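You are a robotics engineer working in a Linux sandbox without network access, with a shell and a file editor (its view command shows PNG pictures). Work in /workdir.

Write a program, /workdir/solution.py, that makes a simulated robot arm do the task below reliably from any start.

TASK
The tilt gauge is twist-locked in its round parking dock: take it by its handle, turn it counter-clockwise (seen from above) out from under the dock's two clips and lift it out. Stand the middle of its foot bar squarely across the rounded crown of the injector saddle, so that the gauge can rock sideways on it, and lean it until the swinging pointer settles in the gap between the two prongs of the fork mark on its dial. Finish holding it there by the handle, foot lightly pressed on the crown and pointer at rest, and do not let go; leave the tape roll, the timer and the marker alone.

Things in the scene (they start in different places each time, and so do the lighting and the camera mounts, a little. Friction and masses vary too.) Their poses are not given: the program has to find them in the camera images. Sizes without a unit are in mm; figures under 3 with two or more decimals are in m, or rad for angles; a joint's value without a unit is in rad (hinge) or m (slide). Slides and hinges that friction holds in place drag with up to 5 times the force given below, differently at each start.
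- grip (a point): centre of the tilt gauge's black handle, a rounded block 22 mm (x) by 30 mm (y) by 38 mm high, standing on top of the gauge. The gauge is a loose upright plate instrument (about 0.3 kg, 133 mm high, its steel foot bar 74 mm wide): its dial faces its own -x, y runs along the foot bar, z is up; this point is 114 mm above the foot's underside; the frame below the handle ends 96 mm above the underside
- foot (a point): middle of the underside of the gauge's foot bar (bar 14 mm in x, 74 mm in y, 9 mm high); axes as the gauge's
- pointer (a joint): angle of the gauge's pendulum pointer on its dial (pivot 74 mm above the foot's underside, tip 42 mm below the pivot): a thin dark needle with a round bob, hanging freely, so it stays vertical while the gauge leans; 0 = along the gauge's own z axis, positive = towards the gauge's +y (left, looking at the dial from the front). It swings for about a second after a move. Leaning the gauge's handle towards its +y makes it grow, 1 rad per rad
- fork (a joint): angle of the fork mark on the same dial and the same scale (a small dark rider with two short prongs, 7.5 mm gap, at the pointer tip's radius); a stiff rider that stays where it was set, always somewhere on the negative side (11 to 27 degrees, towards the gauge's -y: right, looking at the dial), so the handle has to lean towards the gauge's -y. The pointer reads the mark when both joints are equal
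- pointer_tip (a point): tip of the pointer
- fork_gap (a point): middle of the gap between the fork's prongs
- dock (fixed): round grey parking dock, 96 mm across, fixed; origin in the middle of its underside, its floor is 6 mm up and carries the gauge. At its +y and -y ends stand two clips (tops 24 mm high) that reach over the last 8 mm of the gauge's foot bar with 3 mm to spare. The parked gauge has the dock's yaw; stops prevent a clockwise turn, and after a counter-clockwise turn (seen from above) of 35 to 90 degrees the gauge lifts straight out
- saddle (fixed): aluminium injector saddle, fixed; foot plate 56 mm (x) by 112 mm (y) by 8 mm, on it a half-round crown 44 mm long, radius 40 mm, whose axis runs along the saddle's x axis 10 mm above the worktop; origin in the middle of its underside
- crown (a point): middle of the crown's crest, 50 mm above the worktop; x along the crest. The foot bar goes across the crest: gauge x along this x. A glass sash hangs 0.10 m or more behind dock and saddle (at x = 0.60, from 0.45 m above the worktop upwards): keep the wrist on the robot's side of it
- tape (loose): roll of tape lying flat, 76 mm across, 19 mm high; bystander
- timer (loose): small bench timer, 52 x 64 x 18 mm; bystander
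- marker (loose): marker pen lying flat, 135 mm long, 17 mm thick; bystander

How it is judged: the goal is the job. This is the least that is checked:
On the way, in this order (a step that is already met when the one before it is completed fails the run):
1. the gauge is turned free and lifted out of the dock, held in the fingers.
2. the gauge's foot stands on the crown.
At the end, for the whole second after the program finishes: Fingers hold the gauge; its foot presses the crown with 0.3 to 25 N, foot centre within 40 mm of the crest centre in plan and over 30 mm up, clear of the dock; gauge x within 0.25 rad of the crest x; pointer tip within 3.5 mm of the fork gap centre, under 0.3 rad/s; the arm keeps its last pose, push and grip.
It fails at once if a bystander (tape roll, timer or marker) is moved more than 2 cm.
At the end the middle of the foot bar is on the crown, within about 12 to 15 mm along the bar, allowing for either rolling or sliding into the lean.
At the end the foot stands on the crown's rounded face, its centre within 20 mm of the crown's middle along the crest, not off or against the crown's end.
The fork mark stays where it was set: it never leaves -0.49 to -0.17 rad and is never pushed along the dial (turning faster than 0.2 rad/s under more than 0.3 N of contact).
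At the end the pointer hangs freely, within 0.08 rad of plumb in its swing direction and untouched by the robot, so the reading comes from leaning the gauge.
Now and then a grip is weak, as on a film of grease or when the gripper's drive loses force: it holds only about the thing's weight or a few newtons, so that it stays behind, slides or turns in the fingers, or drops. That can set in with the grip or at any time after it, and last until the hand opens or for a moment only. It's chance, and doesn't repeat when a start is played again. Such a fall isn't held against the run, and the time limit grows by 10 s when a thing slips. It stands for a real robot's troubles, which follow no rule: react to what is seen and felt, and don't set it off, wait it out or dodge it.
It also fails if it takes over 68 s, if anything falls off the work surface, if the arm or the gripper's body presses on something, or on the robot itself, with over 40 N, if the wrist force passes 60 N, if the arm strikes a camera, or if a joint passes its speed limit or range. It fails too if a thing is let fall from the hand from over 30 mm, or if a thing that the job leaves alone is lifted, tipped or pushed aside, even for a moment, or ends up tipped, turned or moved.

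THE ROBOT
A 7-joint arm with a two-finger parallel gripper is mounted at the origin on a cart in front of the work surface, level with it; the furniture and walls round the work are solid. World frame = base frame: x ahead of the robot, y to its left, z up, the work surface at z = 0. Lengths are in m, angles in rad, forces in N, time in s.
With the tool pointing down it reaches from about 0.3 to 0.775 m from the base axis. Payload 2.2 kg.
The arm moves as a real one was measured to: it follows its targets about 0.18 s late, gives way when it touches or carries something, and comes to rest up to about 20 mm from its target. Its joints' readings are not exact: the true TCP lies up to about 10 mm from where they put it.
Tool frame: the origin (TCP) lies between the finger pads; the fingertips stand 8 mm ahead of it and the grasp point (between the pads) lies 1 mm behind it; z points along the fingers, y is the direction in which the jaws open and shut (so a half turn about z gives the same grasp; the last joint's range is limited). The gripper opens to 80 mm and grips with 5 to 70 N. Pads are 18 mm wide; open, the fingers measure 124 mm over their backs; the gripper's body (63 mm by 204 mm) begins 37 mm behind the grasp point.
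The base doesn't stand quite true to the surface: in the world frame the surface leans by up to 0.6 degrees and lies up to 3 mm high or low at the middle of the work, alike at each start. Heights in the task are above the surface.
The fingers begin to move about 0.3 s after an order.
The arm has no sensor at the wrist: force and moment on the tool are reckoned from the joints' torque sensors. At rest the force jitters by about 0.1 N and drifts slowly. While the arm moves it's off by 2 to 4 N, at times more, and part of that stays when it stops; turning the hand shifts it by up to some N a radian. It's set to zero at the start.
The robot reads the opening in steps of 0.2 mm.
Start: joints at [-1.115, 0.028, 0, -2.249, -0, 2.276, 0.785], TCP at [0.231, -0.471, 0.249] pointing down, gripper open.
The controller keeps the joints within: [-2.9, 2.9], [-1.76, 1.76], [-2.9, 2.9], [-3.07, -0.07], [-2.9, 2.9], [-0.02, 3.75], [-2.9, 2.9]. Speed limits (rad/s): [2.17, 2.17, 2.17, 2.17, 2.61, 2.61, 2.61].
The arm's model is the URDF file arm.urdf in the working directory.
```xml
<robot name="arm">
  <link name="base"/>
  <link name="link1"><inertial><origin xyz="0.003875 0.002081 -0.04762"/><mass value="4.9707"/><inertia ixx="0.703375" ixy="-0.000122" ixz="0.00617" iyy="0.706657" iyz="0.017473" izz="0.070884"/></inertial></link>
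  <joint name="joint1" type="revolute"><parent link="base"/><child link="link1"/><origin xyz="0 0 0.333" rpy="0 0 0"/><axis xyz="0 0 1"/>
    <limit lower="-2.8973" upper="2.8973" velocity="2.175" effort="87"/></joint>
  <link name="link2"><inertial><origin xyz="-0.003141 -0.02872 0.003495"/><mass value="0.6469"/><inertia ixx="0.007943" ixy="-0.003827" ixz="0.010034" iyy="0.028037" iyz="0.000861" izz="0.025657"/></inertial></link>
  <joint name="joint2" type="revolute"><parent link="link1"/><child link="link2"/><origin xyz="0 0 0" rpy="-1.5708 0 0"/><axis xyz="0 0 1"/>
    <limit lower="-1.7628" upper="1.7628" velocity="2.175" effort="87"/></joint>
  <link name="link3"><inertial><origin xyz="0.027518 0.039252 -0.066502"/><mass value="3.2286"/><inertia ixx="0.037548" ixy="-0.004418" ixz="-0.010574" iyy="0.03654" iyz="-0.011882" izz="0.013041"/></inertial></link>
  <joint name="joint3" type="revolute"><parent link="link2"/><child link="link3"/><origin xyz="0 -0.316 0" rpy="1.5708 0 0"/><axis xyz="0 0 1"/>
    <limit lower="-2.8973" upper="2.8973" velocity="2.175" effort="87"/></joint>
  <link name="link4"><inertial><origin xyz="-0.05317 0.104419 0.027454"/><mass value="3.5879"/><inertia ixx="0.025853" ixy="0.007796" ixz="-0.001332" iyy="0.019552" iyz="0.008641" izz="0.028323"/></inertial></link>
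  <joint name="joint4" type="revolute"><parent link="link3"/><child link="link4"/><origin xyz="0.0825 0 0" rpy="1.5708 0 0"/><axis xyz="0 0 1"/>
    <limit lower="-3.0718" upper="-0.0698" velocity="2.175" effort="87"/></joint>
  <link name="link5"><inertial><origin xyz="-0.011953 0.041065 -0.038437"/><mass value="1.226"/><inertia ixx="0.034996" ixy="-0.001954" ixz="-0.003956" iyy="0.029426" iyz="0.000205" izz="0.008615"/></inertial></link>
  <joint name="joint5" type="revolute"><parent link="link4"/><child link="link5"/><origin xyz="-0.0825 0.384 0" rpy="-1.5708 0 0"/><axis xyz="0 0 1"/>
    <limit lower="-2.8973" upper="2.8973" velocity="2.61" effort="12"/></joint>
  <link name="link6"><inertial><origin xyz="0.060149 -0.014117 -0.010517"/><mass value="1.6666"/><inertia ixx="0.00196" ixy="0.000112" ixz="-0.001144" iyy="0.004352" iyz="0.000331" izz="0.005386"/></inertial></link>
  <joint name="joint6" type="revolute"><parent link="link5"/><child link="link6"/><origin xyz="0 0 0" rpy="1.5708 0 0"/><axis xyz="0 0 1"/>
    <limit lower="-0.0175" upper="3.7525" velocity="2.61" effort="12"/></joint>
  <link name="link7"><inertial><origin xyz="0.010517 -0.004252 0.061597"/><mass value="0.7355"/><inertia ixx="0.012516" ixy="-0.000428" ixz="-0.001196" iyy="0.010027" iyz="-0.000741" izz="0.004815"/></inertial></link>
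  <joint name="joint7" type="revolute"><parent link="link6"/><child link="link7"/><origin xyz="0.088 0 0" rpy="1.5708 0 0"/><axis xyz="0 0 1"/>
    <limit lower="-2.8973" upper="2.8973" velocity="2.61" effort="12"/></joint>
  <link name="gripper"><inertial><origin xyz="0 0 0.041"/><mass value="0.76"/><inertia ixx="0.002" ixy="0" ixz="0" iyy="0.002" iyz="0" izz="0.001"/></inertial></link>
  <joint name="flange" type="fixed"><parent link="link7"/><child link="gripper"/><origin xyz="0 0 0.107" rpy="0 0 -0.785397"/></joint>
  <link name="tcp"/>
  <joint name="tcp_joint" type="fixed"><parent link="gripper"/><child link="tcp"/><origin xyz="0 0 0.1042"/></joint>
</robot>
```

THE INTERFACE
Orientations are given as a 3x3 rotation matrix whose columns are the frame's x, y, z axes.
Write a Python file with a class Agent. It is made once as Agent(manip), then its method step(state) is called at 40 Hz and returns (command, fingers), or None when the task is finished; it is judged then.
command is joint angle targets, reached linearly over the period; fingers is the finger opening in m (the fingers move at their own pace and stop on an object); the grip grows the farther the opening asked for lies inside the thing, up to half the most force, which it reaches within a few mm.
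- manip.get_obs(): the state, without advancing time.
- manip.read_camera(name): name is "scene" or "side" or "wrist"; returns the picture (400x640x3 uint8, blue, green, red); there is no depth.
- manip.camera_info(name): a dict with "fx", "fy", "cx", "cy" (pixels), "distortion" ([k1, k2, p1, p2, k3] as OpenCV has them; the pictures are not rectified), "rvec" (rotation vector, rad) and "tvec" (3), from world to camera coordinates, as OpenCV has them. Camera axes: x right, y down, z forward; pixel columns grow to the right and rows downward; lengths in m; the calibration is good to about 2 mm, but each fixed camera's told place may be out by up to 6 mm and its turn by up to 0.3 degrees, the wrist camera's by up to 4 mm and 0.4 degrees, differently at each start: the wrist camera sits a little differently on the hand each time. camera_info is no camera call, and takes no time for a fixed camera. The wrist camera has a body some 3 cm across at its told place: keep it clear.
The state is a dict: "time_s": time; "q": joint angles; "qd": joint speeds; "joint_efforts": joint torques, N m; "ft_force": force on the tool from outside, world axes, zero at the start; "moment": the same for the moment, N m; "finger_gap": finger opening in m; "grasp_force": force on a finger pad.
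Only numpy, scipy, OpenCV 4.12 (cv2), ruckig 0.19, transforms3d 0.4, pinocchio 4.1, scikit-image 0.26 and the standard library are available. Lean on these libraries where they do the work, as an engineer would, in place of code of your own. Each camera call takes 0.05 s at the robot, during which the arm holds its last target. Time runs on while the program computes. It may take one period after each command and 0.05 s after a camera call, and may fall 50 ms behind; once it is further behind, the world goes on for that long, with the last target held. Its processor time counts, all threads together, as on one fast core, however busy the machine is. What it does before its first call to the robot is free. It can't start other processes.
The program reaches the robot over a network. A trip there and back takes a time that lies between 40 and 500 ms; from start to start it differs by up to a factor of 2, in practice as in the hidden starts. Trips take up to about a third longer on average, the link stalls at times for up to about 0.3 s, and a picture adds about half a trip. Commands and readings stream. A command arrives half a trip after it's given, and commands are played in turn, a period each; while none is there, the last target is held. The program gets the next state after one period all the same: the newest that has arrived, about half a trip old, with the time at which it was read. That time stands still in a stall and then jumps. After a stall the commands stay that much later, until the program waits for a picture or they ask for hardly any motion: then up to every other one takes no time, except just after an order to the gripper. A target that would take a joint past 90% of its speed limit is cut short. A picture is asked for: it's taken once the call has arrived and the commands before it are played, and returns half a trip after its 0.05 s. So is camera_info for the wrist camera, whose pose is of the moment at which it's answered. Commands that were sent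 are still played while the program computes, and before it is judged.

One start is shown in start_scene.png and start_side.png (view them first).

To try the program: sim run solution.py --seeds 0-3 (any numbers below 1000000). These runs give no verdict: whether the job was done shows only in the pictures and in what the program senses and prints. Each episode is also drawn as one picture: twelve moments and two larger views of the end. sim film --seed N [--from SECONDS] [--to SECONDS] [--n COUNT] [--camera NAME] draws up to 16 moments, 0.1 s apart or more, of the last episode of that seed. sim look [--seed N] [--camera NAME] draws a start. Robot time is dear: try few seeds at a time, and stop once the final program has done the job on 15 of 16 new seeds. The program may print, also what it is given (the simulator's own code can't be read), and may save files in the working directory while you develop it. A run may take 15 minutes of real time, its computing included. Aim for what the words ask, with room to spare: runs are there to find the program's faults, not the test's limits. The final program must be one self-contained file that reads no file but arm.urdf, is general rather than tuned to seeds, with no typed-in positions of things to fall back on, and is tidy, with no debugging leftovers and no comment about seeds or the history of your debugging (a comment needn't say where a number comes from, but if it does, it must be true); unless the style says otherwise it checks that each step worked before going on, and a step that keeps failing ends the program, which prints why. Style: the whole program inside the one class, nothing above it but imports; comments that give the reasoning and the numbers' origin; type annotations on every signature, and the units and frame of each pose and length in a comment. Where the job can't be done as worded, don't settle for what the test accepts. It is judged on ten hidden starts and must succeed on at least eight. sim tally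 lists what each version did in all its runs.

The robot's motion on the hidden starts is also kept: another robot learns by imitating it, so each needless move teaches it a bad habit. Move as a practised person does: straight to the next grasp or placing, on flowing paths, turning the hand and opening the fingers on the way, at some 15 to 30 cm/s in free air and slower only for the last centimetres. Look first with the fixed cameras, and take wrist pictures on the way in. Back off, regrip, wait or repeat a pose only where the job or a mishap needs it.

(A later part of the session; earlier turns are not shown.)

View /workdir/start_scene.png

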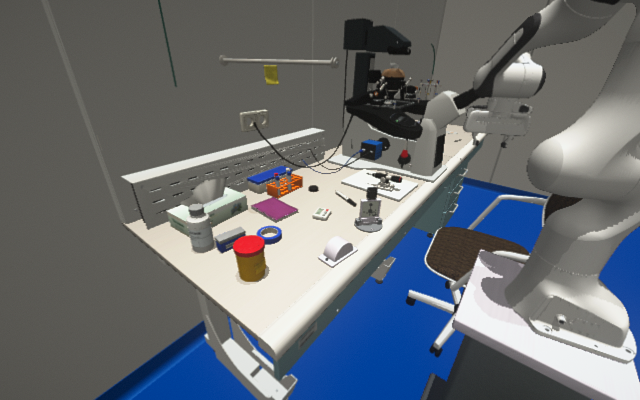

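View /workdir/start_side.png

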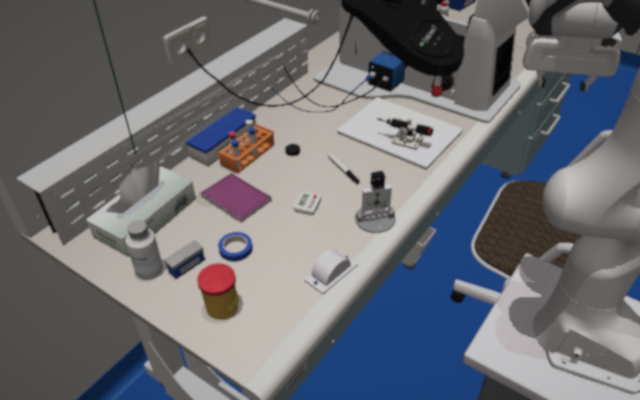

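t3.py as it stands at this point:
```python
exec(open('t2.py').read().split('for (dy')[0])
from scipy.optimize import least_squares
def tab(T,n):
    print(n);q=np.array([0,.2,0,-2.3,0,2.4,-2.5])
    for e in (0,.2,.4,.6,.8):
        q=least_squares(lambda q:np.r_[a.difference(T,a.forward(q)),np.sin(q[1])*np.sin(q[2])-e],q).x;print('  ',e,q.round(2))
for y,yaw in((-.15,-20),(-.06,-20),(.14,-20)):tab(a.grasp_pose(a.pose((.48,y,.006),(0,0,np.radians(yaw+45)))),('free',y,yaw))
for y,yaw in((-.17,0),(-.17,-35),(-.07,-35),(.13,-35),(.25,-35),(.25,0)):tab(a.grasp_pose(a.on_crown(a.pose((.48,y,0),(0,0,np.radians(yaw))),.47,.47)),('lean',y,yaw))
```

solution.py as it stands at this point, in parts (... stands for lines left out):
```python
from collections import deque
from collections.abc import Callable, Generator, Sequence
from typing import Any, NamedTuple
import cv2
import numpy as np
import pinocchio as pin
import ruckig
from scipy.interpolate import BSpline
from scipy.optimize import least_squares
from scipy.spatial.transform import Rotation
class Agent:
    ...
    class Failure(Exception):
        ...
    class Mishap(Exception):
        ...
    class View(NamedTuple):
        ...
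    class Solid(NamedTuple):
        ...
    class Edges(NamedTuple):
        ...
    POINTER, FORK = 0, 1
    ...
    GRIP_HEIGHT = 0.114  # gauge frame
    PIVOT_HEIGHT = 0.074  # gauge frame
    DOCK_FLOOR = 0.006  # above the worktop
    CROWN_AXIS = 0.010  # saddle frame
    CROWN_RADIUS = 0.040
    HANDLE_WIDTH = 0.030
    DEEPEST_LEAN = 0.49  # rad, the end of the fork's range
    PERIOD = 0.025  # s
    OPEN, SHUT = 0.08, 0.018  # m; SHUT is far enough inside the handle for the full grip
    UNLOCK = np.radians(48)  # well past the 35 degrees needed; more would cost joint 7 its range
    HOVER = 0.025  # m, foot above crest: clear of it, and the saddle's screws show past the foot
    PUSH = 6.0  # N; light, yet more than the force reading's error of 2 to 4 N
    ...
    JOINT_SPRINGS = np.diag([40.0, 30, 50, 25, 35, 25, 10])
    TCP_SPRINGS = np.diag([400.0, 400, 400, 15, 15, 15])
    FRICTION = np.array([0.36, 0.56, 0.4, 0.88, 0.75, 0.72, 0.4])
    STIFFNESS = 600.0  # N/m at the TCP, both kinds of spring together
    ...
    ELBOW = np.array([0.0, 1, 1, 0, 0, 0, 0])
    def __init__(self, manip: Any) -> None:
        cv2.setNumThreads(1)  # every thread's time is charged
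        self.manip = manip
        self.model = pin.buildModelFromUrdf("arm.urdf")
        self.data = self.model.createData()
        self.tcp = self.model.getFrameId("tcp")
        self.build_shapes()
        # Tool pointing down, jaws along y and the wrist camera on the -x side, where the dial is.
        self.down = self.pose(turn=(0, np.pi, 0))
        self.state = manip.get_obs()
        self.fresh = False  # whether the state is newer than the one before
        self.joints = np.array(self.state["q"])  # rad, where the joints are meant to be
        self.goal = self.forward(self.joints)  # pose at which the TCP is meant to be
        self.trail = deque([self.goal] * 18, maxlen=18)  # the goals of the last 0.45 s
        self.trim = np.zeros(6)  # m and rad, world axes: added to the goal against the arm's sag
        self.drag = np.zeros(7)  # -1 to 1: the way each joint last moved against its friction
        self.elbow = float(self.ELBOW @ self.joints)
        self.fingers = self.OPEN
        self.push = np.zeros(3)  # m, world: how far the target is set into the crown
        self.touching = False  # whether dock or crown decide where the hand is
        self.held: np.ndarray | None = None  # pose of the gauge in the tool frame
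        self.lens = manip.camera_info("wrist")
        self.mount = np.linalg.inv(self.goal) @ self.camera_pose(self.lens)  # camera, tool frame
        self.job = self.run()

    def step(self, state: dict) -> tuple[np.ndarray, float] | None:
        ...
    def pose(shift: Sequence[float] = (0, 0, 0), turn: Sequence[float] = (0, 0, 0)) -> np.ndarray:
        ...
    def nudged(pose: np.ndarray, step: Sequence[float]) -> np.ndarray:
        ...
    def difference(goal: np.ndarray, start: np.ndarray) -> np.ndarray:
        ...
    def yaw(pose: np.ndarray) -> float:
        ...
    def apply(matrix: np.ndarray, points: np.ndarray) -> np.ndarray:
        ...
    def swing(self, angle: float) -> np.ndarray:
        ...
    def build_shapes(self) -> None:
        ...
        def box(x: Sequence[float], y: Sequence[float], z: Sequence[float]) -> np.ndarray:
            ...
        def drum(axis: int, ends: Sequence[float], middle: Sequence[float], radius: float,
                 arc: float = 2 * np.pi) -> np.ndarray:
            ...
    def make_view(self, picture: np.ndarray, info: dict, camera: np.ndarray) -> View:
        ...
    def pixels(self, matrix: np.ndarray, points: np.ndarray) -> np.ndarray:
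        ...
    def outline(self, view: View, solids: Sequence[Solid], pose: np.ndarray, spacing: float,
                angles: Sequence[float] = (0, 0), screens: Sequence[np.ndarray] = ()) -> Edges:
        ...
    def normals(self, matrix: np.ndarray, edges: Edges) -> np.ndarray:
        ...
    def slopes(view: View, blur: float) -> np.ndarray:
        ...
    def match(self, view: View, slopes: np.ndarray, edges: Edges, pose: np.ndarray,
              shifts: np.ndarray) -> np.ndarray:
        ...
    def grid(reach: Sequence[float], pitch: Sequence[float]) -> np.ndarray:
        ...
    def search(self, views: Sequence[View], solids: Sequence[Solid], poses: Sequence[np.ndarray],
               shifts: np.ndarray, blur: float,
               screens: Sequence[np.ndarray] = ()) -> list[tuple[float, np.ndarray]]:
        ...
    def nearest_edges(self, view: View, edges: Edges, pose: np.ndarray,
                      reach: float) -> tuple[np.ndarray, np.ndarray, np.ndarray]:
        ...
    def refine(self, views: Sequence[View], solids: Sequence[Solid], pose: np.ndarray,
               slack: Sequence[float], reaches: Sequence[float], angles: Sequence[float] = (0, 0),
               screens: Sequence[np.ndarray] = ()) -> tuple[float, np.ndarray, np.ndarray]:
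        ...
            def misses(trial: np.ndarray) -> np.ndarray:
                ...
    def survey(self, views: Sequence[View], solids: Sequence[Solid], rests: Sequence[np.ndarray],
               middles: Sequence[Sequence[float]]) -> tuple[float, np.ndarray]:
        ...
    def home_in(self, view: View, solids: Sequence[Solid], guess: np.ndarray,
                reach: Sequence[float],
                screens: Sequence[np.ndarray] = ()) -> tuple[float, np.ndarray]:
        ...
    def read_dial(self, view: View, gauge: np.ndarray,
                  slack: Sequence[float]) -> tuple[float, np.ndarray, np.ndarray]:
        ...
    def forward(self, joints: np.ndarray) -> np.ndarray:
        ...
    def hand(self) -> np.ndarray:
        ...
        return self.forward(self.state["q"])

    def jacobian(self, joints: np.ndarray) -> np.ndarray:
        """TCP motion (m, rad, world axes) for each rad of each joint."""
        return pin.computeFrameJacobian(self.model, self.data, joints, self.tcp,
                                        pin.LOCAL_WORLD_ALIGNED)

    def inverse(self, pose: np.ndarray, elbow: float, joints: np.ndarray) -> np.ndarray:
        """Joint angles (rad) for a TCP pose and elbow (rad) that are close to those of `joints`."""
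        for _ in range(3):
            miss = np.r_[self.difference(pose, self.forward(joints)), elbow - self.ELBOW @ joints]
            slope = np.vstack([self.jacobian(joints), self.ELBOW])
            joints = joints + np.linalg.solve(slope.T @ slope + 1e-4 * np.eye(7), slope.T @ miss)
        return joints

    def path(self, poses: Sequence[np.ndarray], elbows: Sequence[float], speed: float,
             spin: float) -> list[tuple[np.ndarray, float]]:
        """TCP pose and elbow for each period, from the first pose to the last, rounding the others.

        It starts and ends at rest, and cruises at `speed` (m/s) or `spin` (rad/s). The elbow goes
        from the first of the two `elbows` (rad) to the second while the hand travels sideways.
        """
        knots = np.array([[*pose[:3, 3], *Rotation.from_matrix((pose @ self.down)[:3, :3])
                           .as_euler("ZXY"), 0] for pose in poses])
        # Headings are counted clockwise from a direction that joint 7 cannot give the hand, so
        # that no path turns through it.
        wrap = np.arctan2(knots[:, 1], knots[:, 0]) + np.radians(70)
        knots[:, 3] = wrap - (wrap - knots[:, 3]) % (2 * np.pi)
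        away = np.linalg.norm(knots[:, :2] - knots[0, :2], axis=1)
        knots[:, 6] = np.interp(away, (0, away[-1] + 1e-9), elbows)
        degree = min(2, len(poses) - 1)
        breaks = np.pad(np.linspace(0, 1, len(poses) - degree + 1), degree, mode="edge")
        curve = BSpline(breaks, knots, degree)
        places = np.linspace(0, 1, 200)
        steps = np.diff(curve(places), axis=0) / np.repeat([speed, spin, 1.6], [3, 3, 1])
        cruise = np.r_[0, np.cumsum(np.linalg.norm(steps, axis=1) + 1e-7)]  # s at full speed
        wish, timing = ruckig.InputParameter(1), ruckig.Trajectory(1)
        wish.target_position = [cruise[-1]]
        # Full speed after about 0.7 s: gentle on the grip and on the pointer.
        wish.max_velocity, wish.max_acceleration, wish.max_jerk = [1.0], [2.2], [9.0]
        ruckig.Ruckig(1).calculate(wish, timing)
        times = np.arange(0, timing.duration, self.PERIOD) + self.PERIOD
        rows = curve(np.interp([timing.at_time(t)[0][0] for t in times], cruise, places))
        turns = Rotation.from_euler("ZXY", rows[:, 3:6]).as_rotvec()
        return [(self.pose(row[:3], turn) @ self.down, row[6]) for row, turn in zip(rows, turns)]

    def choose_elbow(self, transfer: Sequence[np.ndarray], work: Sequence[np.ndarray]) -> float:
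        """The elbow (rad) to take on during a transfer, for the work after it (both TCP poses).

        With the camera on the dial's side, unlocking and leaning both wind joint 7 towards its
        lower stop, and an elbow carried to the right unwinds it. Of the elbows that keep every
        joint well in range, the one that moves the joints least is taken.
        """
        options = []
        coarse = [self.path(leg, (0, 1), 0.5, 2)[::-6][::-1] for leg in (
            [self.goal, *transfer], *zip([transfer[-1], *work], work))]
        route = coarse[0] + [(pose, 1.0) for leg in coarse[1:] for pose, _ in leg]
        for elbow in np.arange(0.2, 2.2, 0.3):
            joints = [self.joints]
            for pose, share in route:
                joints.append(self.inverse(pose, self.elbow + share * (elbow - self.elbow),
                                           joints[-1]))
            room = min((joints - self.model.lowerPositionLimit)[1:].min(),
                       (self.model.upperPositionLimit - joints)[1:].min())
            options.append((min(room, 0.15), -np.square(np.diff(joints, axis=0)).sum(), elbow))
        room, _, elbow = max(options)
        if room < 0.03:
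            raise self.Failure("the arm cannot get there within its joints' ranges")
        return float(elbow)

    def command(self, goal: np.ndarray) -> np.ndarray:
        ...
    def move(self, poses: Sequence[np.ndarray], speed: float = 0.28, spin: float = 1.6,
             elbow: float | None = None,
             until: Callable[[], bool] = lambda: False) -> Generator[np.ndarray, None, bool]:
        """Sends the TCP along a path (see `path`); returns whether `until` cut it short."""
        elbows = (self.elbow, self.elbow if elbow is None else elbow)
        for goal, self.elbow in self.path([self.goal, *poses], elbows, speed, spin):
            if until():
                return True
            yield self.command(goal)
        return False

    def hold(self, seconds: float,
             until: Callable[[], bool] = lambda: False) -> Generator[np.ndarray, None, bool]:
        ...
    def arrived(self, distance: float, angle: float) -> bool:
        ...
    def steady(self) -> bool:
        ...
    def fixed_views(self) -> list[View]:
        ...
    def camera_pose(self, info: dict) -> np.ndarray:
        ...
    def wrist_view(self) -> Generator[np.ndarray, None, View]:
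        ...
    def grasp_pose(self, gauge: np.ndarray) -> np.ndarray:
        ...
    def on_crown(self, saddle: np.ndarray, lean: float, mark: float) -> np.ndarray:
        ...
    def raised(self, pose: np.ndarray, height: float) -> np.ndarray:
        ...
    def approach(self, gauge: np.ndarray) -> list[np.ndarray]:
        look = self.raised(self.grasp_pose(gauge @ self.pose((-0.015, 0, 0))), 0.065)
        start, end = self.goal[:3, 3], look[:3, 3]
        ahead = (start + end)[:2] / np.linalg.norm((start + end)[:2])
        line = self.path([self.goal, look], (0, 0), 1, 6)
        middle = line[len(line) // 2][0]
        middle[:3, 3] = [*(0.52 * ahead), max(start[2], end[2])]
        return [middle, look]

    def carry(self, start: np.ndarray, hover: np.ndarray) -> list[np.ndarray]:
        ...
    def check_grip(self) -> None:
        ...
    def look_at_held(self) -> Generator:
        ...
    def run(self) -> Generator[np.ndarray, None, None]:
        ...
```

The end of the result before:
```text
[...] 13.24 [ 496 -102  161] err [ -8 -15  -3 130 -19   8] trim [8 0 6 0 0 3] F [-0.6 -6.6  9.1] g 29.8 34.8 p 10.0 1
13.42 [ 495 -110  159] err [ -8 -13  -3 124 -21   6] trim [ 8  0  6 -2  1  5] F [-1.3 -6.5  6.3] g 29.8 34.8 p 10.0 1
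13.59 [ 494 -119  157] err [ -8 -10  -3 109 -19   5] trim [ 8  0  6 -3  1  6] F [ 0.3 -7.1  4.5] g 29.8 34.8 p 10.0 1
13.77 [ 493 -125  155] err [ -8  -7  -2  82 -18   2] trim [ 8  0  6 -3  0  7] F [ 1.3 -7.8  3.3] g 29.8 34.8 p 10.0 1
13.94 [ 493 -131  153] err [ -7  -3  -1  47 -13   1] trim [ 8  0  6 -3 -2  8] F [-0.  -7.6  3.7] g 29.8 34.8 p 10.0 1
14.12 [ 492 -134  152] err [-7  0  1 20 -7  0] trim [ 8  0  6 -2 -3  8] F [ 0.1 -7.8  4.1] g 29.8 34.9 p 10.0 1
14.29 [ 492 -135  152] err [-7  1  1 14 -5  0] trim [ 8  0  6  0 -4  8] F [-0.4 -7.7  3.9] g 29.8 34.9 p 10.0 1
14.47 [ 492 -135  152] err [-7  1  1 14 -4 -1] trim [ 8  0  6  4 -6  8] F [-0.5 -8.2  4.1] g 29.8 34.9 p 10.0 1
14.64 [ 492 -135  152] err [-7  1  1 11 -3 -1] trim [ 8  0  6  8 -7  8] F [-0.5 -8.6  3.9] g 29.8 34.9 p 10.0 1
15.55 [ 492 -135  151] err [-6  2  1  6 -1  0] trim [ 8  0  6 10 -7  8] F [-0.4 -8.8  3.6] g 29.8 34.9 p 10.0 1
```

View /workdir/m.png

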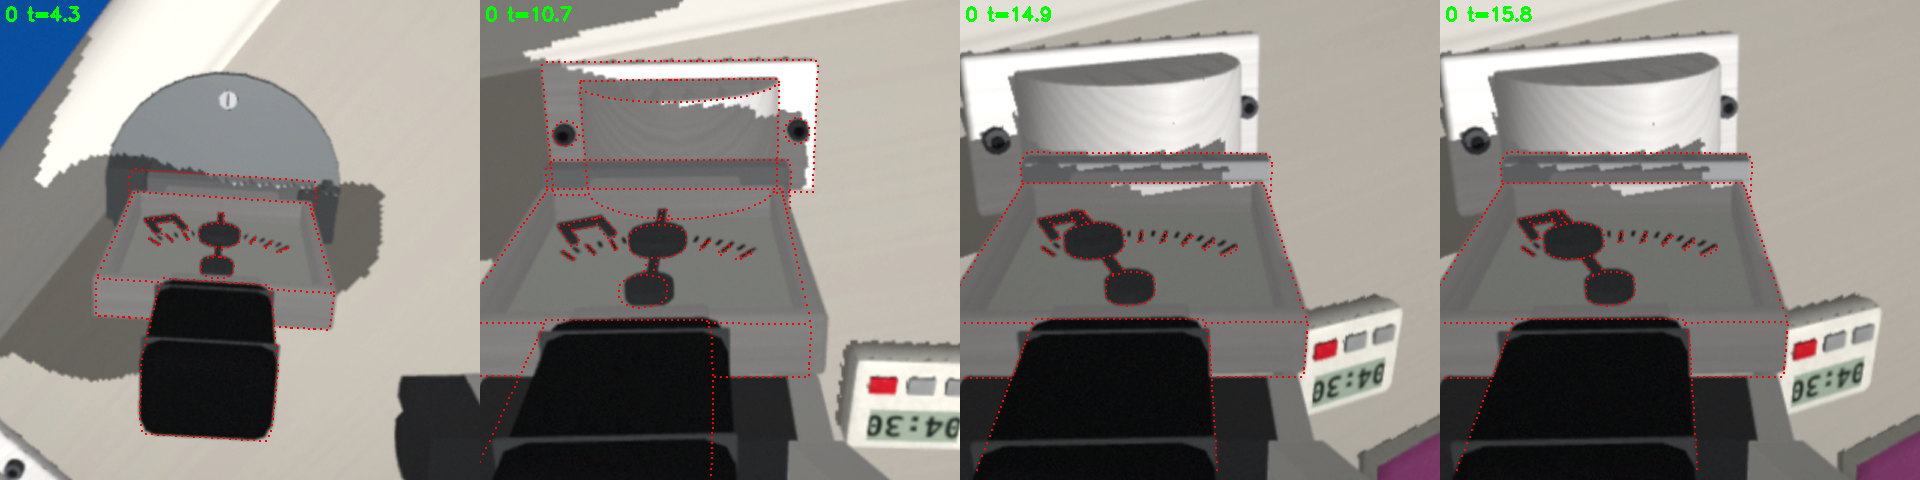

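```bash
cd /workdir; cat > t3.py <<'E'
exec(open('t2.py').read().split('for (dy')[0])
dock=a.pose((.477,-.1415,.006),(0,0,np.radians(-20)))
g=a.grasp_pose(dock);f=a.nudged(g,(0,0,0,0,0,a.UNLOCK+.05));w=a.approach(dock)
for u in (1.4,2.0):
  r=a.path([a.goal,*w],(a.elbow,u),.36,2)+a.path([w[-1],g],(u,u),.3,2)+a.path([g,f],(u,u),.3,2)+a.path([f,a.raised(f,.04)],(u,u),.3,2)
  q=a.joints
  for k,(p,e) in enumerate(r):
    q=a.inverse(p,e,q)
    if k%10==0:print(p[:3,3],round(a.yaw(p),2),round(e,2),q.round(2))
E
python t3.py
```

```text
[ 0.2306 -0.4703  0.2478] 2.03 0.03 [-1.12  0.03  0.   -2.25 -0.    2.28  0.79]
[ 0.2346 -0.4671  0.2478] 2.08 0.05 [-1.13  0.02  0.02 -2.26 -0.    2.28  0.74]
[ 0.2539 -0.4509  0.2474] 2.33 0.13 [-1.18  0.01  0.12 -2.27 -0.    2.28  0.54]
[ 0.2833 -0.4239  0.2459] 2.72 0.27 [-1.26 -0.01  0.27 -2.3   0.    2.29  0.22]
[ 0.3121 -0.3943  0.2429] 3.13 0.41 [-1.33 -0.03  0.43 -2.33  0.01  2.31 -0.11]
[ 0.3391 -0.3628  0.2386] -2.75 0.55 [-1.41 -0.04  0.59 -2.36  0.03  2.32 -0.45]
[ 0.3643 -0.3295  0.2329] -2.34 0.69 [-1.48 -0.05  0.74 -2.38  0.05  2.34 -0.78]
[ 0.3878 -0.2945  0.2257] -1.94 0.83 [-1.54 -0.06  0.89 -2.4   0.07  2.36 -1.11]
[ 0.4093 -0.2578  0.2172] -1.54 0.97 [-1.6  -0.06  1.04 -2.42  0.08  2.39 -1.43]
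[ 0.429  -0.2193  0.2073] -1.14 1.11 [-1.63 -0.05  1.16 -2.43  0.06  2.41 -1.73]
[ 0.4467 -0.1793  0.1961] -0.75 1.26 [-1.63  0.01  1.25 -2.44 -0.02  2.44 -1.98]
[ 0.459  -0.1474  0.1864] -0.45 1.36 [-1.59  0.09  1.27 -2.44 -0.14  2.46 -2.12]
[ 0.4628 -0.1367  0.1831] -0.35 1.4 [-1.57  0.12  1.28 -2.44 -0.19  2.47 -2.16]
[ 0.4631 -0.1364  0.1821] -0.35 1.4 [-1.57  0.13  1.27 -2.44 -0.2   2.47 -2.15]
[ 0.4674 -0.138   0.1625] -0.35 1.4 [-1.47  0.24  1.16 -2.43 -0.37  2.49 -2.03]
[ 0.4745 -0.1406  0.1295] -0.35 1.4 [-1.35  0.38  1.02 -2.39 -0.57  2.52 -1.9 ]
[ 0.477  -0.1415  0.1181] -0.35 1.4 [-1.32  0.42  0.98 -2.38 -0.62  2.52 -1.86]
[ 0.477  -0.1415  0.118 ] -0.33 1.4 [-1.32  0.42  0.98 -2.38 -0.62  2.52 -1.88]
[ 0.477  -0.1415  0.118 ] -0.11 1.4 [-1.32  0.42  0.98 -2.38 -0.62  2.52 -2.1 ]
[ 0.477  -0.1415  0.118 ] 0.26 1.4 [-1.32  0.42  0.98 -2.38 -0.62  2.52 -2.47]
[ 0.477  -0.1415  0.118 ] 0.5 1.4 [-1.32  0.42  0.98 -2.38 -0.62  2.52 -2.71]
[ 0.477  -0.1415  0.118 ] 0.54 1.4 [-1.32  0.42  0.98 -2.38 -0.62  2.52 -2.75]
[ 0.477  -0.1415  0.1249] 0.54 1.4 [-1.34  0.4   1.   -2.38 -0.59  2.52 -2.77]
[ 0.477  -0.1415  0.1487] 0.54 1.4 [-1.39  0.32  1.08 -2.39 -0.48  2.49 -2.84]
[ 0.477  -0.1415  0.158 ] 0.54 1.4 [-1.42  0.29  1.11 -2.39 -0.43  2.48 -2.88]
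[ 0.2306 -0.4703  0.2478] 2.03 0.03 [-1.12  0.03  0.   -2.25 -0.    2.28  0.79]
[ 0.2344 -0.4673  0.2478] 2.07 0.05 [-1.13  0.02  0.03 -2.26 -0.    2.28  0.75]
[ 0.2525 -0.4521  0.2475] 2.31 0.17 [-1.22  0.01  0.15 -2.27 -0.    2.28  0.56]
[ 0.2803 -0.4268  0.2461] 2.68 0.35 [-1.35 -0.01  0.36 -2.3   0.    2.29  0.26]
[ 0.3075 -0.3992  0.2435] 3.06 0.54 [-1.48 -0.03  0.57 -2.33  0.02  2.3  -0.06]
[ 0.3332 -0.3699  0.2397] -2.84 0.73 [-1.61 -0.04  0.78 -2.35  0.04  2.32 -0.38]
[ 0.3574 -0.3391  0.2346] -2.46 0.92 [-1.75 -0.07  0.99 -2.37  0.08  2.33 -0.72]
[ 0.3799 -0.3067  0.2283] -2.08 1.11 [-1.91 -0.12  1.23 -2.39  0.15  2.35 -1.07]
[ 0.4008 -0.2728  0.2208] -1.7 1.3 [-1.98 -0.08  1.38 -2.41  0.11  2.38 -1.33]
[ 0.4201 -0.2374  0.2121] -1.33 1.5 [-1.94  0.07  1.42 -2.42 -0.11  2.42 -1.46]
[ 0.4377 -0.2004  0.2021] -0.95 1.69 [-2.06  0.06  1.62 -2.43 -0.1   2.43 -1.76]
[ 0.4529 -0.1636  0.1914] -0.6 1.87 [-2.25 -0.04  1.91 -2.44  0.06  2.46 -2.15]
[ 0.4614 -0.1407  0.1843] -0.39 1.98 [-2.34 -0.07  2.05 -2.44  0.1   2.47 -2.33]
[ 0.4629 -0.1364  0.183 ] -0.35 2.0 [-2.35 -0.07  2.07 -2.44  0.1   2.48 -2.37]
[ 0.464  -0.1368  0.178 ] -0.35 2.0 [-2.37 -0.1   2.1  -2.44  0.14  2.49 -2.39]
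[ 0.4703 -0.1391  0.1487] -0.35 2.0 [-2.48 -0.22  2.22 -2.42  0.31  2.53 -2.52]
[ 0.4762 -0.1412  0.1215] -0.35 2.0 [-2.57 -0.32  2.32 -2.39  0.44  2.57 -2.61]
[ 0.477  -0.1415  0.118 ] -0.35 2.0 [-2.58 -0.33  2.33 -2.39  0.45  2.58 -2.62]
[ 0.477  -0.1415  0.118 ] -0.27 2.0 [-2.58 -0.33  2.33 -2.39  0.45  2.58 -2.7 ]
[ 0.477  -0.1415  0.118 ] 0.04 2.0 [-2.58 -0.33  2.33 -2.39  0.45  2.58 -3.  ]
[ 0.477  -0.1415  0.118 ] 0.39 2.0 [-2.58 -0.33  2.33 -2.39  0.45  2.58 -3.35]
[ 0.477  -0.1415  0.118 ] 0.53 2.0 [-2.58 -0.33  2.33 -2.39  0.45  2.58 -3.5 ]
[ 0.477  -0.1415  0.1184] 0.54 2.0 [-2.58 -0.33  2.33 -2.39  0.45  2.57 -3.5 ]
[ 0.477  -0.1415  0.1339] 0.54 2.0 [-2.54 -0.29  2.29 -2.4   0.39  2.55 -3.46]
[ 0.477  -0.1415  0.1554] 0.54 2.0 [-2.49 -0.22  2.22 -2.4   0.3   2.51 -3.4 ]
```

```bash
cd /workdir; python - <<'E'
import re
s=open('motion.py').read()
a=s.index('    def inverse(');b=s.index('    def path(')
s=s[:a]+'''    def inverse(self, pose: np.ndarray, elbow: float, joints: np.ndarray) -> np.ndarray:
        """Joint angles (rad) for a TCP pose and an elbow that are close to those of `joints`.

        The elbow names the arm's spare freedom: the sine of the tilt of the arm's plane, which is
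        sin(joint 2) sin(joint 3), positive when the elbow is carried to the right.
        """
        for _ in range(3):
            sin, cos = np.sin(joints), np.cos(joints)
            miss = np.r_[self.difference(pose, self.forward(joints)), elbow - sin[1] * sin[2]]
            slope = np.vstack([self.jacobian(joints),
                               [0, cos[1] * sin[2], sin[1] * cos[2], 0, 0, 0, 0]])
            joints = joints + np.linalg.solve(slope.T @ slope + 1e-4 * np.eye(7), slope.T @ miss)
        return joints

'''+s[b:]
s=s.replace('''        knots[:, 6] = np.interp(away, (0, away[-1] + 1e-9), elbows)
''','''        knots[:, 6] = np.minimum(away / (away[-1] + 1e-9), 1)
''').replace('''        steps = np.diff(curve(places), axis=0) / np.repeat([speed, spin, 1.6], [3, 3, 1])
''','''        pace = np.repeat([1 / speed, 1 / spin, 2.5 * abs(elbows[1] - elbows[0])], [3, 3, 1])
        steps = np.diff(curve(places), axis=0) * pace
''').replace('''        turns = Rotation''','''        rows[:, 6] = np.interp(-np.cos(np.pi * rows[:, 6]), (-1, 1), elbows)
        turns = Rotation''').replace('`elbows` (rad)','`elbows`').replace('The elbow (rad) to','The elbow to').replace('np.arange(0.2, 2.2, 0.3)','np.arange(0.15, 0.8, 0.1)').replace('[::-6]','[::-5]')
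open('motion.py','w').write(s)
s=open('head.py').read()
s=s.replace('self.elbow = float(self.ELBOW @ self.joints)','self.elbow = float(np.sin(self.joints[1]) * np.sin(self.joints[2]))  # see `inverse`')
s=re.sub(r"    # The arm's spare.*\n.*\n.*ELBOW.*\n",'',s)
open('head.py','w').write(s)
s=open('job.py').read()
a=s.index('        start, end = self.goal');b=s.index('        return [middle, look]')
s=s[:a]+'''        start, end = self.goal[:3, 3], look[:3, 3]
        line = self.path([self.goal, look], (0, 0), 1, 6)
        middle = line[len(line) // 2][0]
        tangent = np.cross((0, 0, 1), start) / np.linalg.norm(start[:2])
        middle[:3, 3] = start + tangent * np.clip(0.5 * tangent @ (end - start), -0.25, 0.25)
        middle[2, 3] = end[2] + 0.01
'''+s[b:]
open('job.py','w').write(s)
E
cat head.py vision.py motion.py job.py > solution.py
cat > t3.py <<'E'
exec(open('t2.py').read().split('for (dy')[0])
for (dy,sy),dyaw,syaw in itertools.product([(-.18,.26),(.26,-.18),(-.06,.13),(.13,-.06)],(-58,-15),(-35,3)):
    a=Agent(Mn());dock,S=a.pose((.48,dy,.006),(0,0,np.radians(dyaw))),a.pose((.48,sy,0),(0,0,np.radians(syaw)))
    g=a.grasp_pose(dock);f=a.nudged(g,(0,0,0,0,0,a.UNLOCK+.05));w=a.approach(dock);q=[a.joints];xs=[]
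    def mv(w,s,sp,e=None):
        for a.goal,a.elbow in a.path([a.goal,*w],(a.elbow,e or a.elbow),s,sp): a.joints=a.inverse(a.goal,a.elbow,a.joints);q.append(a.joints);xs.append(a.goal[0,3])
    t=time.process_time();e=a.choose_elbow(w,[g,f,a.raised(f,.04)]);t=time.process_time()-t
    mv(w,.33,1.9,e);mv([g],.15,1);mv([f],.2,1.2)
    up=a.grasp_pose(a.on_crown(S,0,.47));L=a.grasp_pose(a.on_crown(S,.48,.47));w=a.carry(f,a.raised(up,.025));e2=a.choose_elbow(w,[L]);mv(w,.25,1.6,e2);mv([up],.1,1);mv([L],.1,.35)
    q=np.array(q);print(dy,sy,dyaw,syaw,round(e,2),round(e2,2),round(t,2),'x',round(max(xs),3),'q7',q[:,6].min().round(2),'v',(abs(np.diff(q,axis=0)).max(0)*40).round(1),'trav',abs(np.diff(q,axis=0)).sum(0).round(1)[:3],q[-1].round(1))
E
OMP_NUM_THREADS=1 python t3.py
```

```text
-0.18 0.26 -58 -35 0.15 0.35 0.04 x 0.48 q7 -2.42 v [1.6 0.3 1.9 0.3 0.2 0.5 1.2] trav [3.5 0.7 3.5] [-0.9  0.4  1.1 -2.6 -0.7  3.1 -0.9]
-0.18 0.26 -58 3 0.15 0.55 0.04 x 0.483 q7 -2.42 v [1.6 0.3 1.8 0.3 0.5 0.5 1.2] trav [3.2 0.9 3.1] [-1.   0.6  1.2 -2.4 -0.2  2.7 -2. ]
-0.18 0.26 -15 -35 0.65 0.65 0.04 x 0.48 q7 -2.71 v [1.5 0.4 1.8 0.3 0.5 0.5 1.2] trav [3.  0.8 2.5] [-1.1  0.7  1.3 -2.5 -1.4  2.8 -0.4]
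-0.18 0.26 -15 3 0.65 0.75 0.04 x 0.483 q7 -2.72 v [1.5 0.4 1.8 0.3 0.5 0.4 1.2] trav [2.9 1.  2.4] [-1.1  0.9  1.3 -2.4 -0.7  2.6 -1.7]
0.26 -0.18 -58 -35 0.75 0.75 0.04 x 0.48 q7 -1.97 v [2.5 0.4 2.9 0.4 0.5 0.4 1.2] trav [4.4 1.  2.9] [-2.   0.9  1.3 -2.4 -0.6  2.5 -2. ]
0.26 -0.18 -58 3 0.75 0.75 0.04 x 0.483 q7 -2.6 v [2.5 0.4 2.9 0.4 0.5 0.4 1.2] trav [4.2 1.  3. ] [-1.7  0.9  1.2 -2.  -0.5  2.  -2.6]
0.26 -0.18 -15 -35 0.75 0.75 0.04 x 0.48 q7 -1.97 v [2.3 0.4 2.7 0.3 0.5 0.4 1.2] trav [4.4 1.  2.9] [-2.   0.9  1.3 -2.4 -0.6  2.5 -2. ]
0.26 -0.18 -15 3 0.75 0.75 0.04 x 0.483 q7 -2.6 v [2.3 0.4 2.7 0.3 0.5 0.4 1.2] trav [4.2 1.  3. ] [-1.7  0.9  1.2 -2.  -0.5  2.  -2.6]
-0.06 0.13 -58 -35 0.35 0.55 0.04 x 0.48 q7 -1.96 v [1.4 0.4 1.7 0.2 0.4 0.5 1.2] trav [3.  0.7 2.9] [-1.5  0.6  1.4 -2.7 -0.9  3.  -1.2]
-0.06 0.13 -58 3 0.35 0.55 0.04 x 0.483 q7 -2.31 v [1.4 0.4 1.7 0.1 0.5 0.5 1.2] trav [2.9 0.7 2.8] [-1.3  0.6  1.3 -2.4 -0.2  2.5 -2.3]
-0.06 0.13 -15 -35 0.35 0.45 0.04 x 0.48 q7 -2.71 v [1.3 0.2 1.6 0.3 0.5 0.5 1.6] trav [3.1 0.6 3. ] [-1.5  0.5  1.4 -2.7 -0.4  3.  -1.5]
-0.06 0.13 -15 3 0.35 0.45 0.04 x 0.483 q7 -2.71 v [1.3 0.2 1.6 0.1 0.6 0.5 1.3] trav [2.9 0.6 3. ] [-1.3  0.5  1.3 -2.4  0.   2.6 -2.5]
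0.13 -0.06 -58 -35 0.55 0.65 0.04 x 0.48 q7 -1.81 v [2.  0.3 2.3 0.2 0.4 0.4 1.2] trav [3.5 0.8 2.8] [-1.9  0.7  1.4 -2.6 -0.6  2.7 -1.8]
0.13 -0.06 -58 3 0.55 0.75 0.04 x 0.483 q7 -2.4 v [2.  0.4 2.3 0.2 0.4 0.4 1.2] trav [3.2 0.9 2.9] [-1.7  0.9  1.3 -2.2 -0.5  2.2 -2.4]
0.13 -0.06 -15 -35 0.55 0.65 0.04 x 0.48 q7 -2.15 v [1.8 0.3 2.1 0.2 0.4 0.4 1.2] trav [3.5 0.8 2.8] [-1.9  0.7  1.4 -2.6 -0.6  2.7 -1.8]
0.13 -0.06 -15 3 0.55 0.65 0.04 x 0.483 q7 -2.52 v [1.8 0.3 2.1 0.2 0.4 0.4 1.2] trav [3.3 0.8 2.9] [-1.6  0.7  1.3 -2.3 -0.4  2.3 -2.5]
```

```bash
cd /workdir; python - <<'E'
s=open('motion.py').read()
s=s.replace('''        rows[:, 6] = np.interp(-np.cos(np.pi * rows[:, 6]), (-1, 1), elbows)
''','').replace('''elbows: Sequence[float], speed: float,
             spin: float)''','''speed: float,
             spin: float)''').replace('''        pace = np.repeat([1 / speed, 1 / spin, 2.5 * abs(elbows[1] - elbows[0])], [3, 3, 1])
        steps = np.diff(curve(places), axis=0) * pace
''','''        steps = np.diff(curve(places), axis=0) / np.repeat([speed, spin], 3)
''').replace('''        away = np.linalg.norm(knots[:, :2] - knots[0, :2], axis=1)
        knots[:, 6] = np.minimum(away / (away[-1] + 1e-9), 1)
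''','').replace('"ZXY"), 0]','"ZXY")]').replace('''        rows = curve(np.interp([timing.at_time(t)[0][0] for t in times], cruise, places))
''','''        done = np.array([timing.at_time(t)[0][0] for t in times])
        rows = curve(np.interp(done, cruise, places))
''').replace('rows[:, 3:6]','rows[:, 3:]').replace('''@ self.down, row[6]) for row, turn in zip(rows, turns)]''','''@ self.down, share)
                for row, turn, share in zip(rows, turns, done / cruise[-1])]

    @staticmethod
    def blend_elbow(start: float, end: float, share: float) -> float:
        """The elbow after a share of a move.

        It changes geometrically, because with the upper arm near upright the first bit of tilt
        already takes a wide turn of joints 1 and 3.
        """
        return (start + 0.008) ** (1 - share) * (end + 0.008) ** share - 0.008''')
a=s.index('        """TCP pose and elbow for each');b=s.index('        knots = np')
s=s[:a]+'''        """TCP pose and share of the way for each period, from the first pose to the last.

        The poses between are corners that it rounds. It starts and ends at rest, and cruises at
        `speed` (m/s) or `spin` (rad/s).
        """
'''+s[b:]
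s=s.replace('self.path(leg, (0, 1), 0.5, 2)','self.path(leg, 0.5, 2)').replace('np.arange(0.15, 0.8, 0.1)','(0.0, 0.25, 0.35, 0.5, 0.65)').replace('''self.elbow + share * (elbow - self.elbow),''','self.blend_elbow(self.elbow, elbow, share),')
s=s.replace('''        elbows = (self.elbow, self.elbow if elbow is None else elbow)
        for goal, self.elbow in self.path([self.goal, *poses], elbows, speed, spin):
            if until():
                return True
''','''        elbows = (self.elbow, self.elbow if elbow is None else elbow)
        for goal, share in self.path([self.goal, *poses], speed, spin):
            if until():
                return True
            self.elbow = self.blend_elbow(*elbows, share)
''').replace('''-np.square(np.diff(joints, axis=0)).sum(), elbow''','''-travel, elbow''').replace('''            options.append''','''            travel = np.linalg.norm(np.diff(joints, axis=0), axis=1).sum()
            options.append''')
open('motion.py','w').write(s)
s=open('job.py').read()
a=s.index('        start, end = self.goal');b=s.index('\n    def carry')
s=s[:a]+'''        line = self.path([self.goal, look], 0.5, 3)
        start, end = (complex(*pose[:2, 3]) for pose in (self.goal, look))
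        corners = []
        for share in (0.17, 0.5, 0.83):
            corner = min(line, key=lambda item: abs(item[1] - share))[0].copy()
            place = start * (end / start) ** share
            corner[:3, 3] = place.real, place.imag, (corner[2, 3] + look[2, 3]) / 2
            corners.append(corner)
        return [*corners, look]
'''+s[b:]
open('job.py','w').write(s)
E
cat head.py vision.py motion.py job.py > solution.py
cat > t3.py <<'E'
exec(open('t2.py').read().split('for (dy')[0])
for (dy,sy),dyaw,syaw in itertools.product([(-.18,.26),(.26,-.18),(-.06,.13),(.13,-.06)],(-55,-35,-18),(-35,-18,0)):
    a=Agent(Mn());dock,S=a.pose((.475,dy,.006),(0,0,np.radians(dyaw))),a.pose((.48,sy,0),(0,0,np.radians(syaw)))
    g=a.grasp_pose(dock);f=a.nudged(g,(0,0,0,0,0,a.UNLOCK));w=a.approach(dock);q=[a.joints];xs=[]
    def mv(w,s,sp,e=None):
        e0=a.elbow
        for a.goal,sh in a.path([a.goal,*w],s,sp): a.elbow=a.blend_elbow(e0,e or e0,sh);a.joints=a.inverse(a.goal,a.elbow,a.joints);q.append(a.joints);xs.append(a.goal[0,3])
    up=a.grasp_pose(a.on_crown(S,0,.47));L=a.grasp_pose(a.on_crown(S,.48,.47))
    t=time.process_time();e=a.choose_elbow(w,[f,a.raised(f,.05),a.raised(up,.03),L]);t=time.process_time()-t
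    mv(w,.33,1.9,e);mv([g],.15,1);mv([f],.2,1.2)
    w=a.carry(f,a.raised(up,.025));mv(w,.25,1.6);mv([up],.1,1);mv([L],.1,.35)
    q=np.array(q);print(dy,sy,dyaw,syaw,round(e,2),round(t,2),'x',round(max(xs),3),'q7',q[:,6].min().round(2),'v',(abs(np.diff(q,axis=0)).max(0)*40).round(1),'trav',abs(np.diff(q,axis=0)).sum(0).round(1)[:3],q[-1].round(1))
E
OMP_NUM_THREADS=1 python t3.py
```

```text
-0.18 0.26 -55 -35 0.65 0.02 x 0.476 q7 -1.97 v [0.9 0.9 1.2 0.3 1.1 0.5 1.2] trav [2.5 0.8 2.5] [-1.1  0.7  1.3 -2.5 -1.4  2.8 -0.4]
-0.18 0.26 -55 -18 0.65 0.02 x 0.478 q7 -1.97 v [0.9 0.9 1.2 0.3 1.1 0.5 1.2] trav [2.5 0.8 2.5] [-1.1  0.7  1.3 -2.5 -0.9  2.8 -1.2]
-0.18 0.26 -55 0 0.65 0.02 x 0.48 q7 -1.97 v [0.9 0.9 1.2 0.3 1.1 0.5 1.2] trav [2.4 0.8 2.4] [-1.1  0.7  1.3 -2.4 -0.5  2.7 -1.8]
-0.18 0.26 -35 -35 0.65 0.02 x 0.476 q7 -2.32 v [0.8 0.9 1.2 0.3 1.  0.5 1.2] trav [2.5 0.8 2.5] [-1.1  0.7  1.3 -2.5 -1.4  2.8 -0.4]
-0.18 0.26 -35 -18 0.65 0.02 x 0.478 q7 -2.32 v [0.8 0.9 1.2 0.3 1.  0.5 1.2] trav [2.5 0.8 2.5] [-1.1  0.7  1.3 -2.5 -0.9  2.8 -1.2]
-0.18 0.26 -35 0 0.65 0.02 x 0.48 q7 -2.32 v [0.8 0.9 1.2 0.3 1.  0.5 1.2] trav [2.5 0.8 2.5] [-1.1  0.7  1.3 -2.4 -0.5  2.7 -1.8]
-0.18 0.26 -18 -35 0.65 0.02 x 0.476 q7 -2.61 v [0.8 0.8 1.1 0.3 1.  0.5 1.3] trav [2.5 0.8 2.5] [-1.1  0.7  1.3 -2.5 -1.4  2.8 -0.4]
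-0.18 0.26 -18 -18 0.65 0.02 x 0.478 q7 -2.61 v [0.8 0.8 1.1 0.3 1.  0.5 1.3] trav [2.5 0.8 2.5] [-1.1  0.7  1.3 -2.5 -0.9  2.8 -1.2]
-0.18 0.26 -18 0 0.65 0.02 x 0.48 q7 -2.61 v [0.8 0.8 1.1 0.3 1.  0.5 1.3] trav [2.5 0.8 2.5] [-1.1  0.7  1.3 -2.4 -0.5  2.7 -1.8]
0.26 -0.18 -55 -35 0.65 0.03 x 0.515 q7 -2.11 v [0.9 0.7 0.7 0.3 0.8 0.4 1.2] trav [1.9 0.9 2.3] [-2.   0.7  1.3 -2.4 -0.4  2.5 -2.1]
0.26 -0.18 -55 -18 0.65 0.03 x 0.515 q7 -2.41 v [0.9 0.7 0.7 0.3 0.8 0.4 1.2] trav [1.8 0.9 2.4] [-1.8  0.8  1.2 -2.2 -0.4  2.3 -2.4]
0.26 -0.18 -55 0 0.65 0.02 x 0.515 q7 -2.66 v [0.9 0.7 0.7 0.3 0.8 0.4 1.2] trav [1.7 0.9 2.4] [-1.7  0.8  1.2 -2.1 -0.4  2.1 -2.7]
0.26 -0.18 -35 -35 0.65 0.03 x 0.512 q7 -2.11 v [0.9 0.7 0.7 0.3 0.8 0.4 1.2] trav [2.  0.9 2.3] [-2.   0.7  1.3 -2.4 -0.4  2.5 -2.1]
0.26 -0.18 -35 -18 0.65 0.03 x 0.512 q7 -2.41 v [0.9 0.7 0.7 0.3 0.8 0.4 1.2] trav [1.8 0.9 2.4] [-1.8  0.8  1.2 -2.2 -0.4  2.3 -2.4]
0.26 -0.18 -35 0 0.65 0.03 x 0.512 q7 -2.66 v [0.9 0.7 0.7 0.3 0.8 0.4 1.2] trav [1.8 0.9 2.4] [-1.7  0.8  1.2 -2.1 -0.4  2.1 -2.7]
0.26 -0.18 -18 -35 0.65 0.03 x 0.51 q7 -2.11 v [0.9 0.7 0.7 0.3 0.8 0.4 1.2] trav [2.  0.9 2.3] [-2.   0.7  1.3 -2.4 -0.4  2.5 -2.1]
0.26 -0.18 -18 -18 0.65 0.03 x 0.51 q7 -2.41 v [0.9 0.7 0.7 0.3 0.8 0.4 1.2] trav [1.8 0.9 2.4] [-1.8  0.8  1.2 -2.2 -0.4  2.3 -2.4]
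0.26 -0.18 -18 0 0.65 0.03 x 0.51 q7 -2.66 v [0.9 0.7 0.7 0.3 0.8 0.4 1.2] trav [1.8 0.9 2.5] [-1.7  0.8  1.2 -2.1 -0.4  2.1 -2.7]
-0.06 0.13 -55 -35 0.0 0.02 x 0.476 q7 -2.65 v [0.7 0.5 0.2 0.2 1.1 0.6 1.2] trav [1.5 0.7 0.2] [ 0.2  0.   0.  -2.6  1.2  2.8 -2.7]
-0.06 0.13 -55 -18 0.65 0.02 x 0.478 q7 -1.71 v [1.4 0.9 1.9 0.2 1.  0.5 1.2] trav [2.3 0.8 2.4] [-1.5  0.7  1.4 -2.6 -0.6  2.7 -1.7]
-0.06 0.13 -55 0 0.65 0.02 x 0.48 q7 -2.1 v [1.4 0.9 1.9 0.2 1.  0.5 1.2] trav [2.3 0.8 2.4] [-1.4  0.7  1.3 -2.5 -0.4  2.5 -2.1]
-0.06 0.13 -35 -35 0.65 0.02 x 0.476 q7 -2.06 v [1.4 0.8 1.8 0.2 1.  0.5 1.3] trav [2.5 0.8 2.5] [-1.5  0.7  1.4 -2.6 -1.1  2.9 -1. ]
-0.06 0.13 -35 -18 0.65 0.02 x 0.478 q7 -2.06 v [1.4 0.8 1.8 0.2 1.  0.5 1.2] trav [2.4 0.8 2.4] [-1.5  0.7  1.4 -2.6 -0.6  2.7 -1.7]
-0.06 0.13 -35 0 0.65 0.02 x 0.48 q7 -2.1 v [1.4 0.8 1.8 0.2 1.  0.5 1.2] trav [2.4 0.8 2.4] [-1.4  0.7  1.3 -2.5 -0.4  2.5 -2.1]
-0.06 0.13 -18 -35 0.65 0.02 x 0.476 q7 -2.36 v [1.4 0.8 1.8 0.2 0.9 0.5 1.5] trav [2.5 0.8 2.5] [-1.5  0.7  1.4 -2.6 -1.1  2.9 -1. ]
-0.06 0.13 -18 -18 0.65 0.02 x 0.478 q7 -2.36 v [1.4 0.8 1.8 0.2 0.9 0.5 1.3] trav [2.5 0.8 2.5] [-1.5  0.7  1.4 -2.6 -0.6  2.7 -1.7]
-0.06 0.13 -18 0 0.65 0.02 x 0.48 q7 -2.36 v [1.4 0.8 1.8 0.2 0.9 0.5 1.2] trav [2.4 0.8 2.5] [-1.4  0.7  1.3 -2.5 -0.4  2.5 -2.1]
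0.13 -0.06 -55 -35 0.65 0.02 x 0.483 q7 -1.81 v [0.9 0.8 1.3 0.2 0.9 0.5 1.2] trav [2.1 0.8 2.3] [-1.9  0.7  1.4 -2.6 -0.6  2.7 -1.8]
0.13 -0.06 -55 -18 0.65 0.02 x 0.483 q7 -2.19 v [0.9 0.8 1.3 0.2 0.9 0.5 1.2] trav [2.  0.8 2.3] [-1.8  0.7  1.4 -2.5 -0.4  2.5 -2.2]
0.13 -0.06 -55 0 0.65 0.02 x 0.483 q7 -2.48 v [0.9 0.8 1.3 0.2 0.9 0.5 1.2] trav [1.9 0.8 2.4] [-1.7  0.7  1.3 -2.3 -0.4  2.3 -2.5]
0.13 -0.06 -35 -35 0.65 0.02 x 0.48 q7 -1.81 v [0.8 0.8 1.3 0.2 0.9 0.4 1.2] trav [2.3 0.8 2.3] [-1.9  0.7  1.4 -2.6 -0.6  2.7 -1.8]
0.13 -0.06 -35 -18 0.65 0.02 x 0.48 q7 -2.19 v [0.8 0.8 1.3 0.2 0.9 0.4 1.2] trav [2.1 0.8 2.4] [-1.8  0.7  1.4 -2.5 -0.4  2.5 -2.2]
0.13 -0.06 -35 0 0.65 0.02 x 0.48 q7 -2.48 v [0.9 0.8 1.3 0.2 0.9 0.4 1.2] trav [2.  0.8 2.4] [-1.7  0.7  1.3 -2.3 -0.4  2.3 -2.5]
0.13 -0.06 -18 -35 0.65 0.03 x 0.478 q7 -1.97 v [0.9 0.7 1.4 0.2 0.8 0.4 1.2] trav [2.4 0.8 2.4] [-1.9  0.7  1.4 -2.6 -0.6  2.7 -1.8]
0.13 -0.06 -18 -18 0.65 0.02 x 0.478 q7 -2.19 v [0.9 0.7 1.4 0.2 0.8 0.4 1.2] trav [2.3 0.8 2.4] [-1.8  0.7  1.4 -2.5 -0.4  2.5 -2.2]
0.13 -0.06 -18 0 0.65 0.02 x 0.48 q7 -2.48 v [0.9 0.7 1.4 0.2 0.8 0.4 1.2] trav [2.1 0.8 2.5] [-1.7  0.7  1.3 -2.3 -0.4  2.3 -2.5]
```

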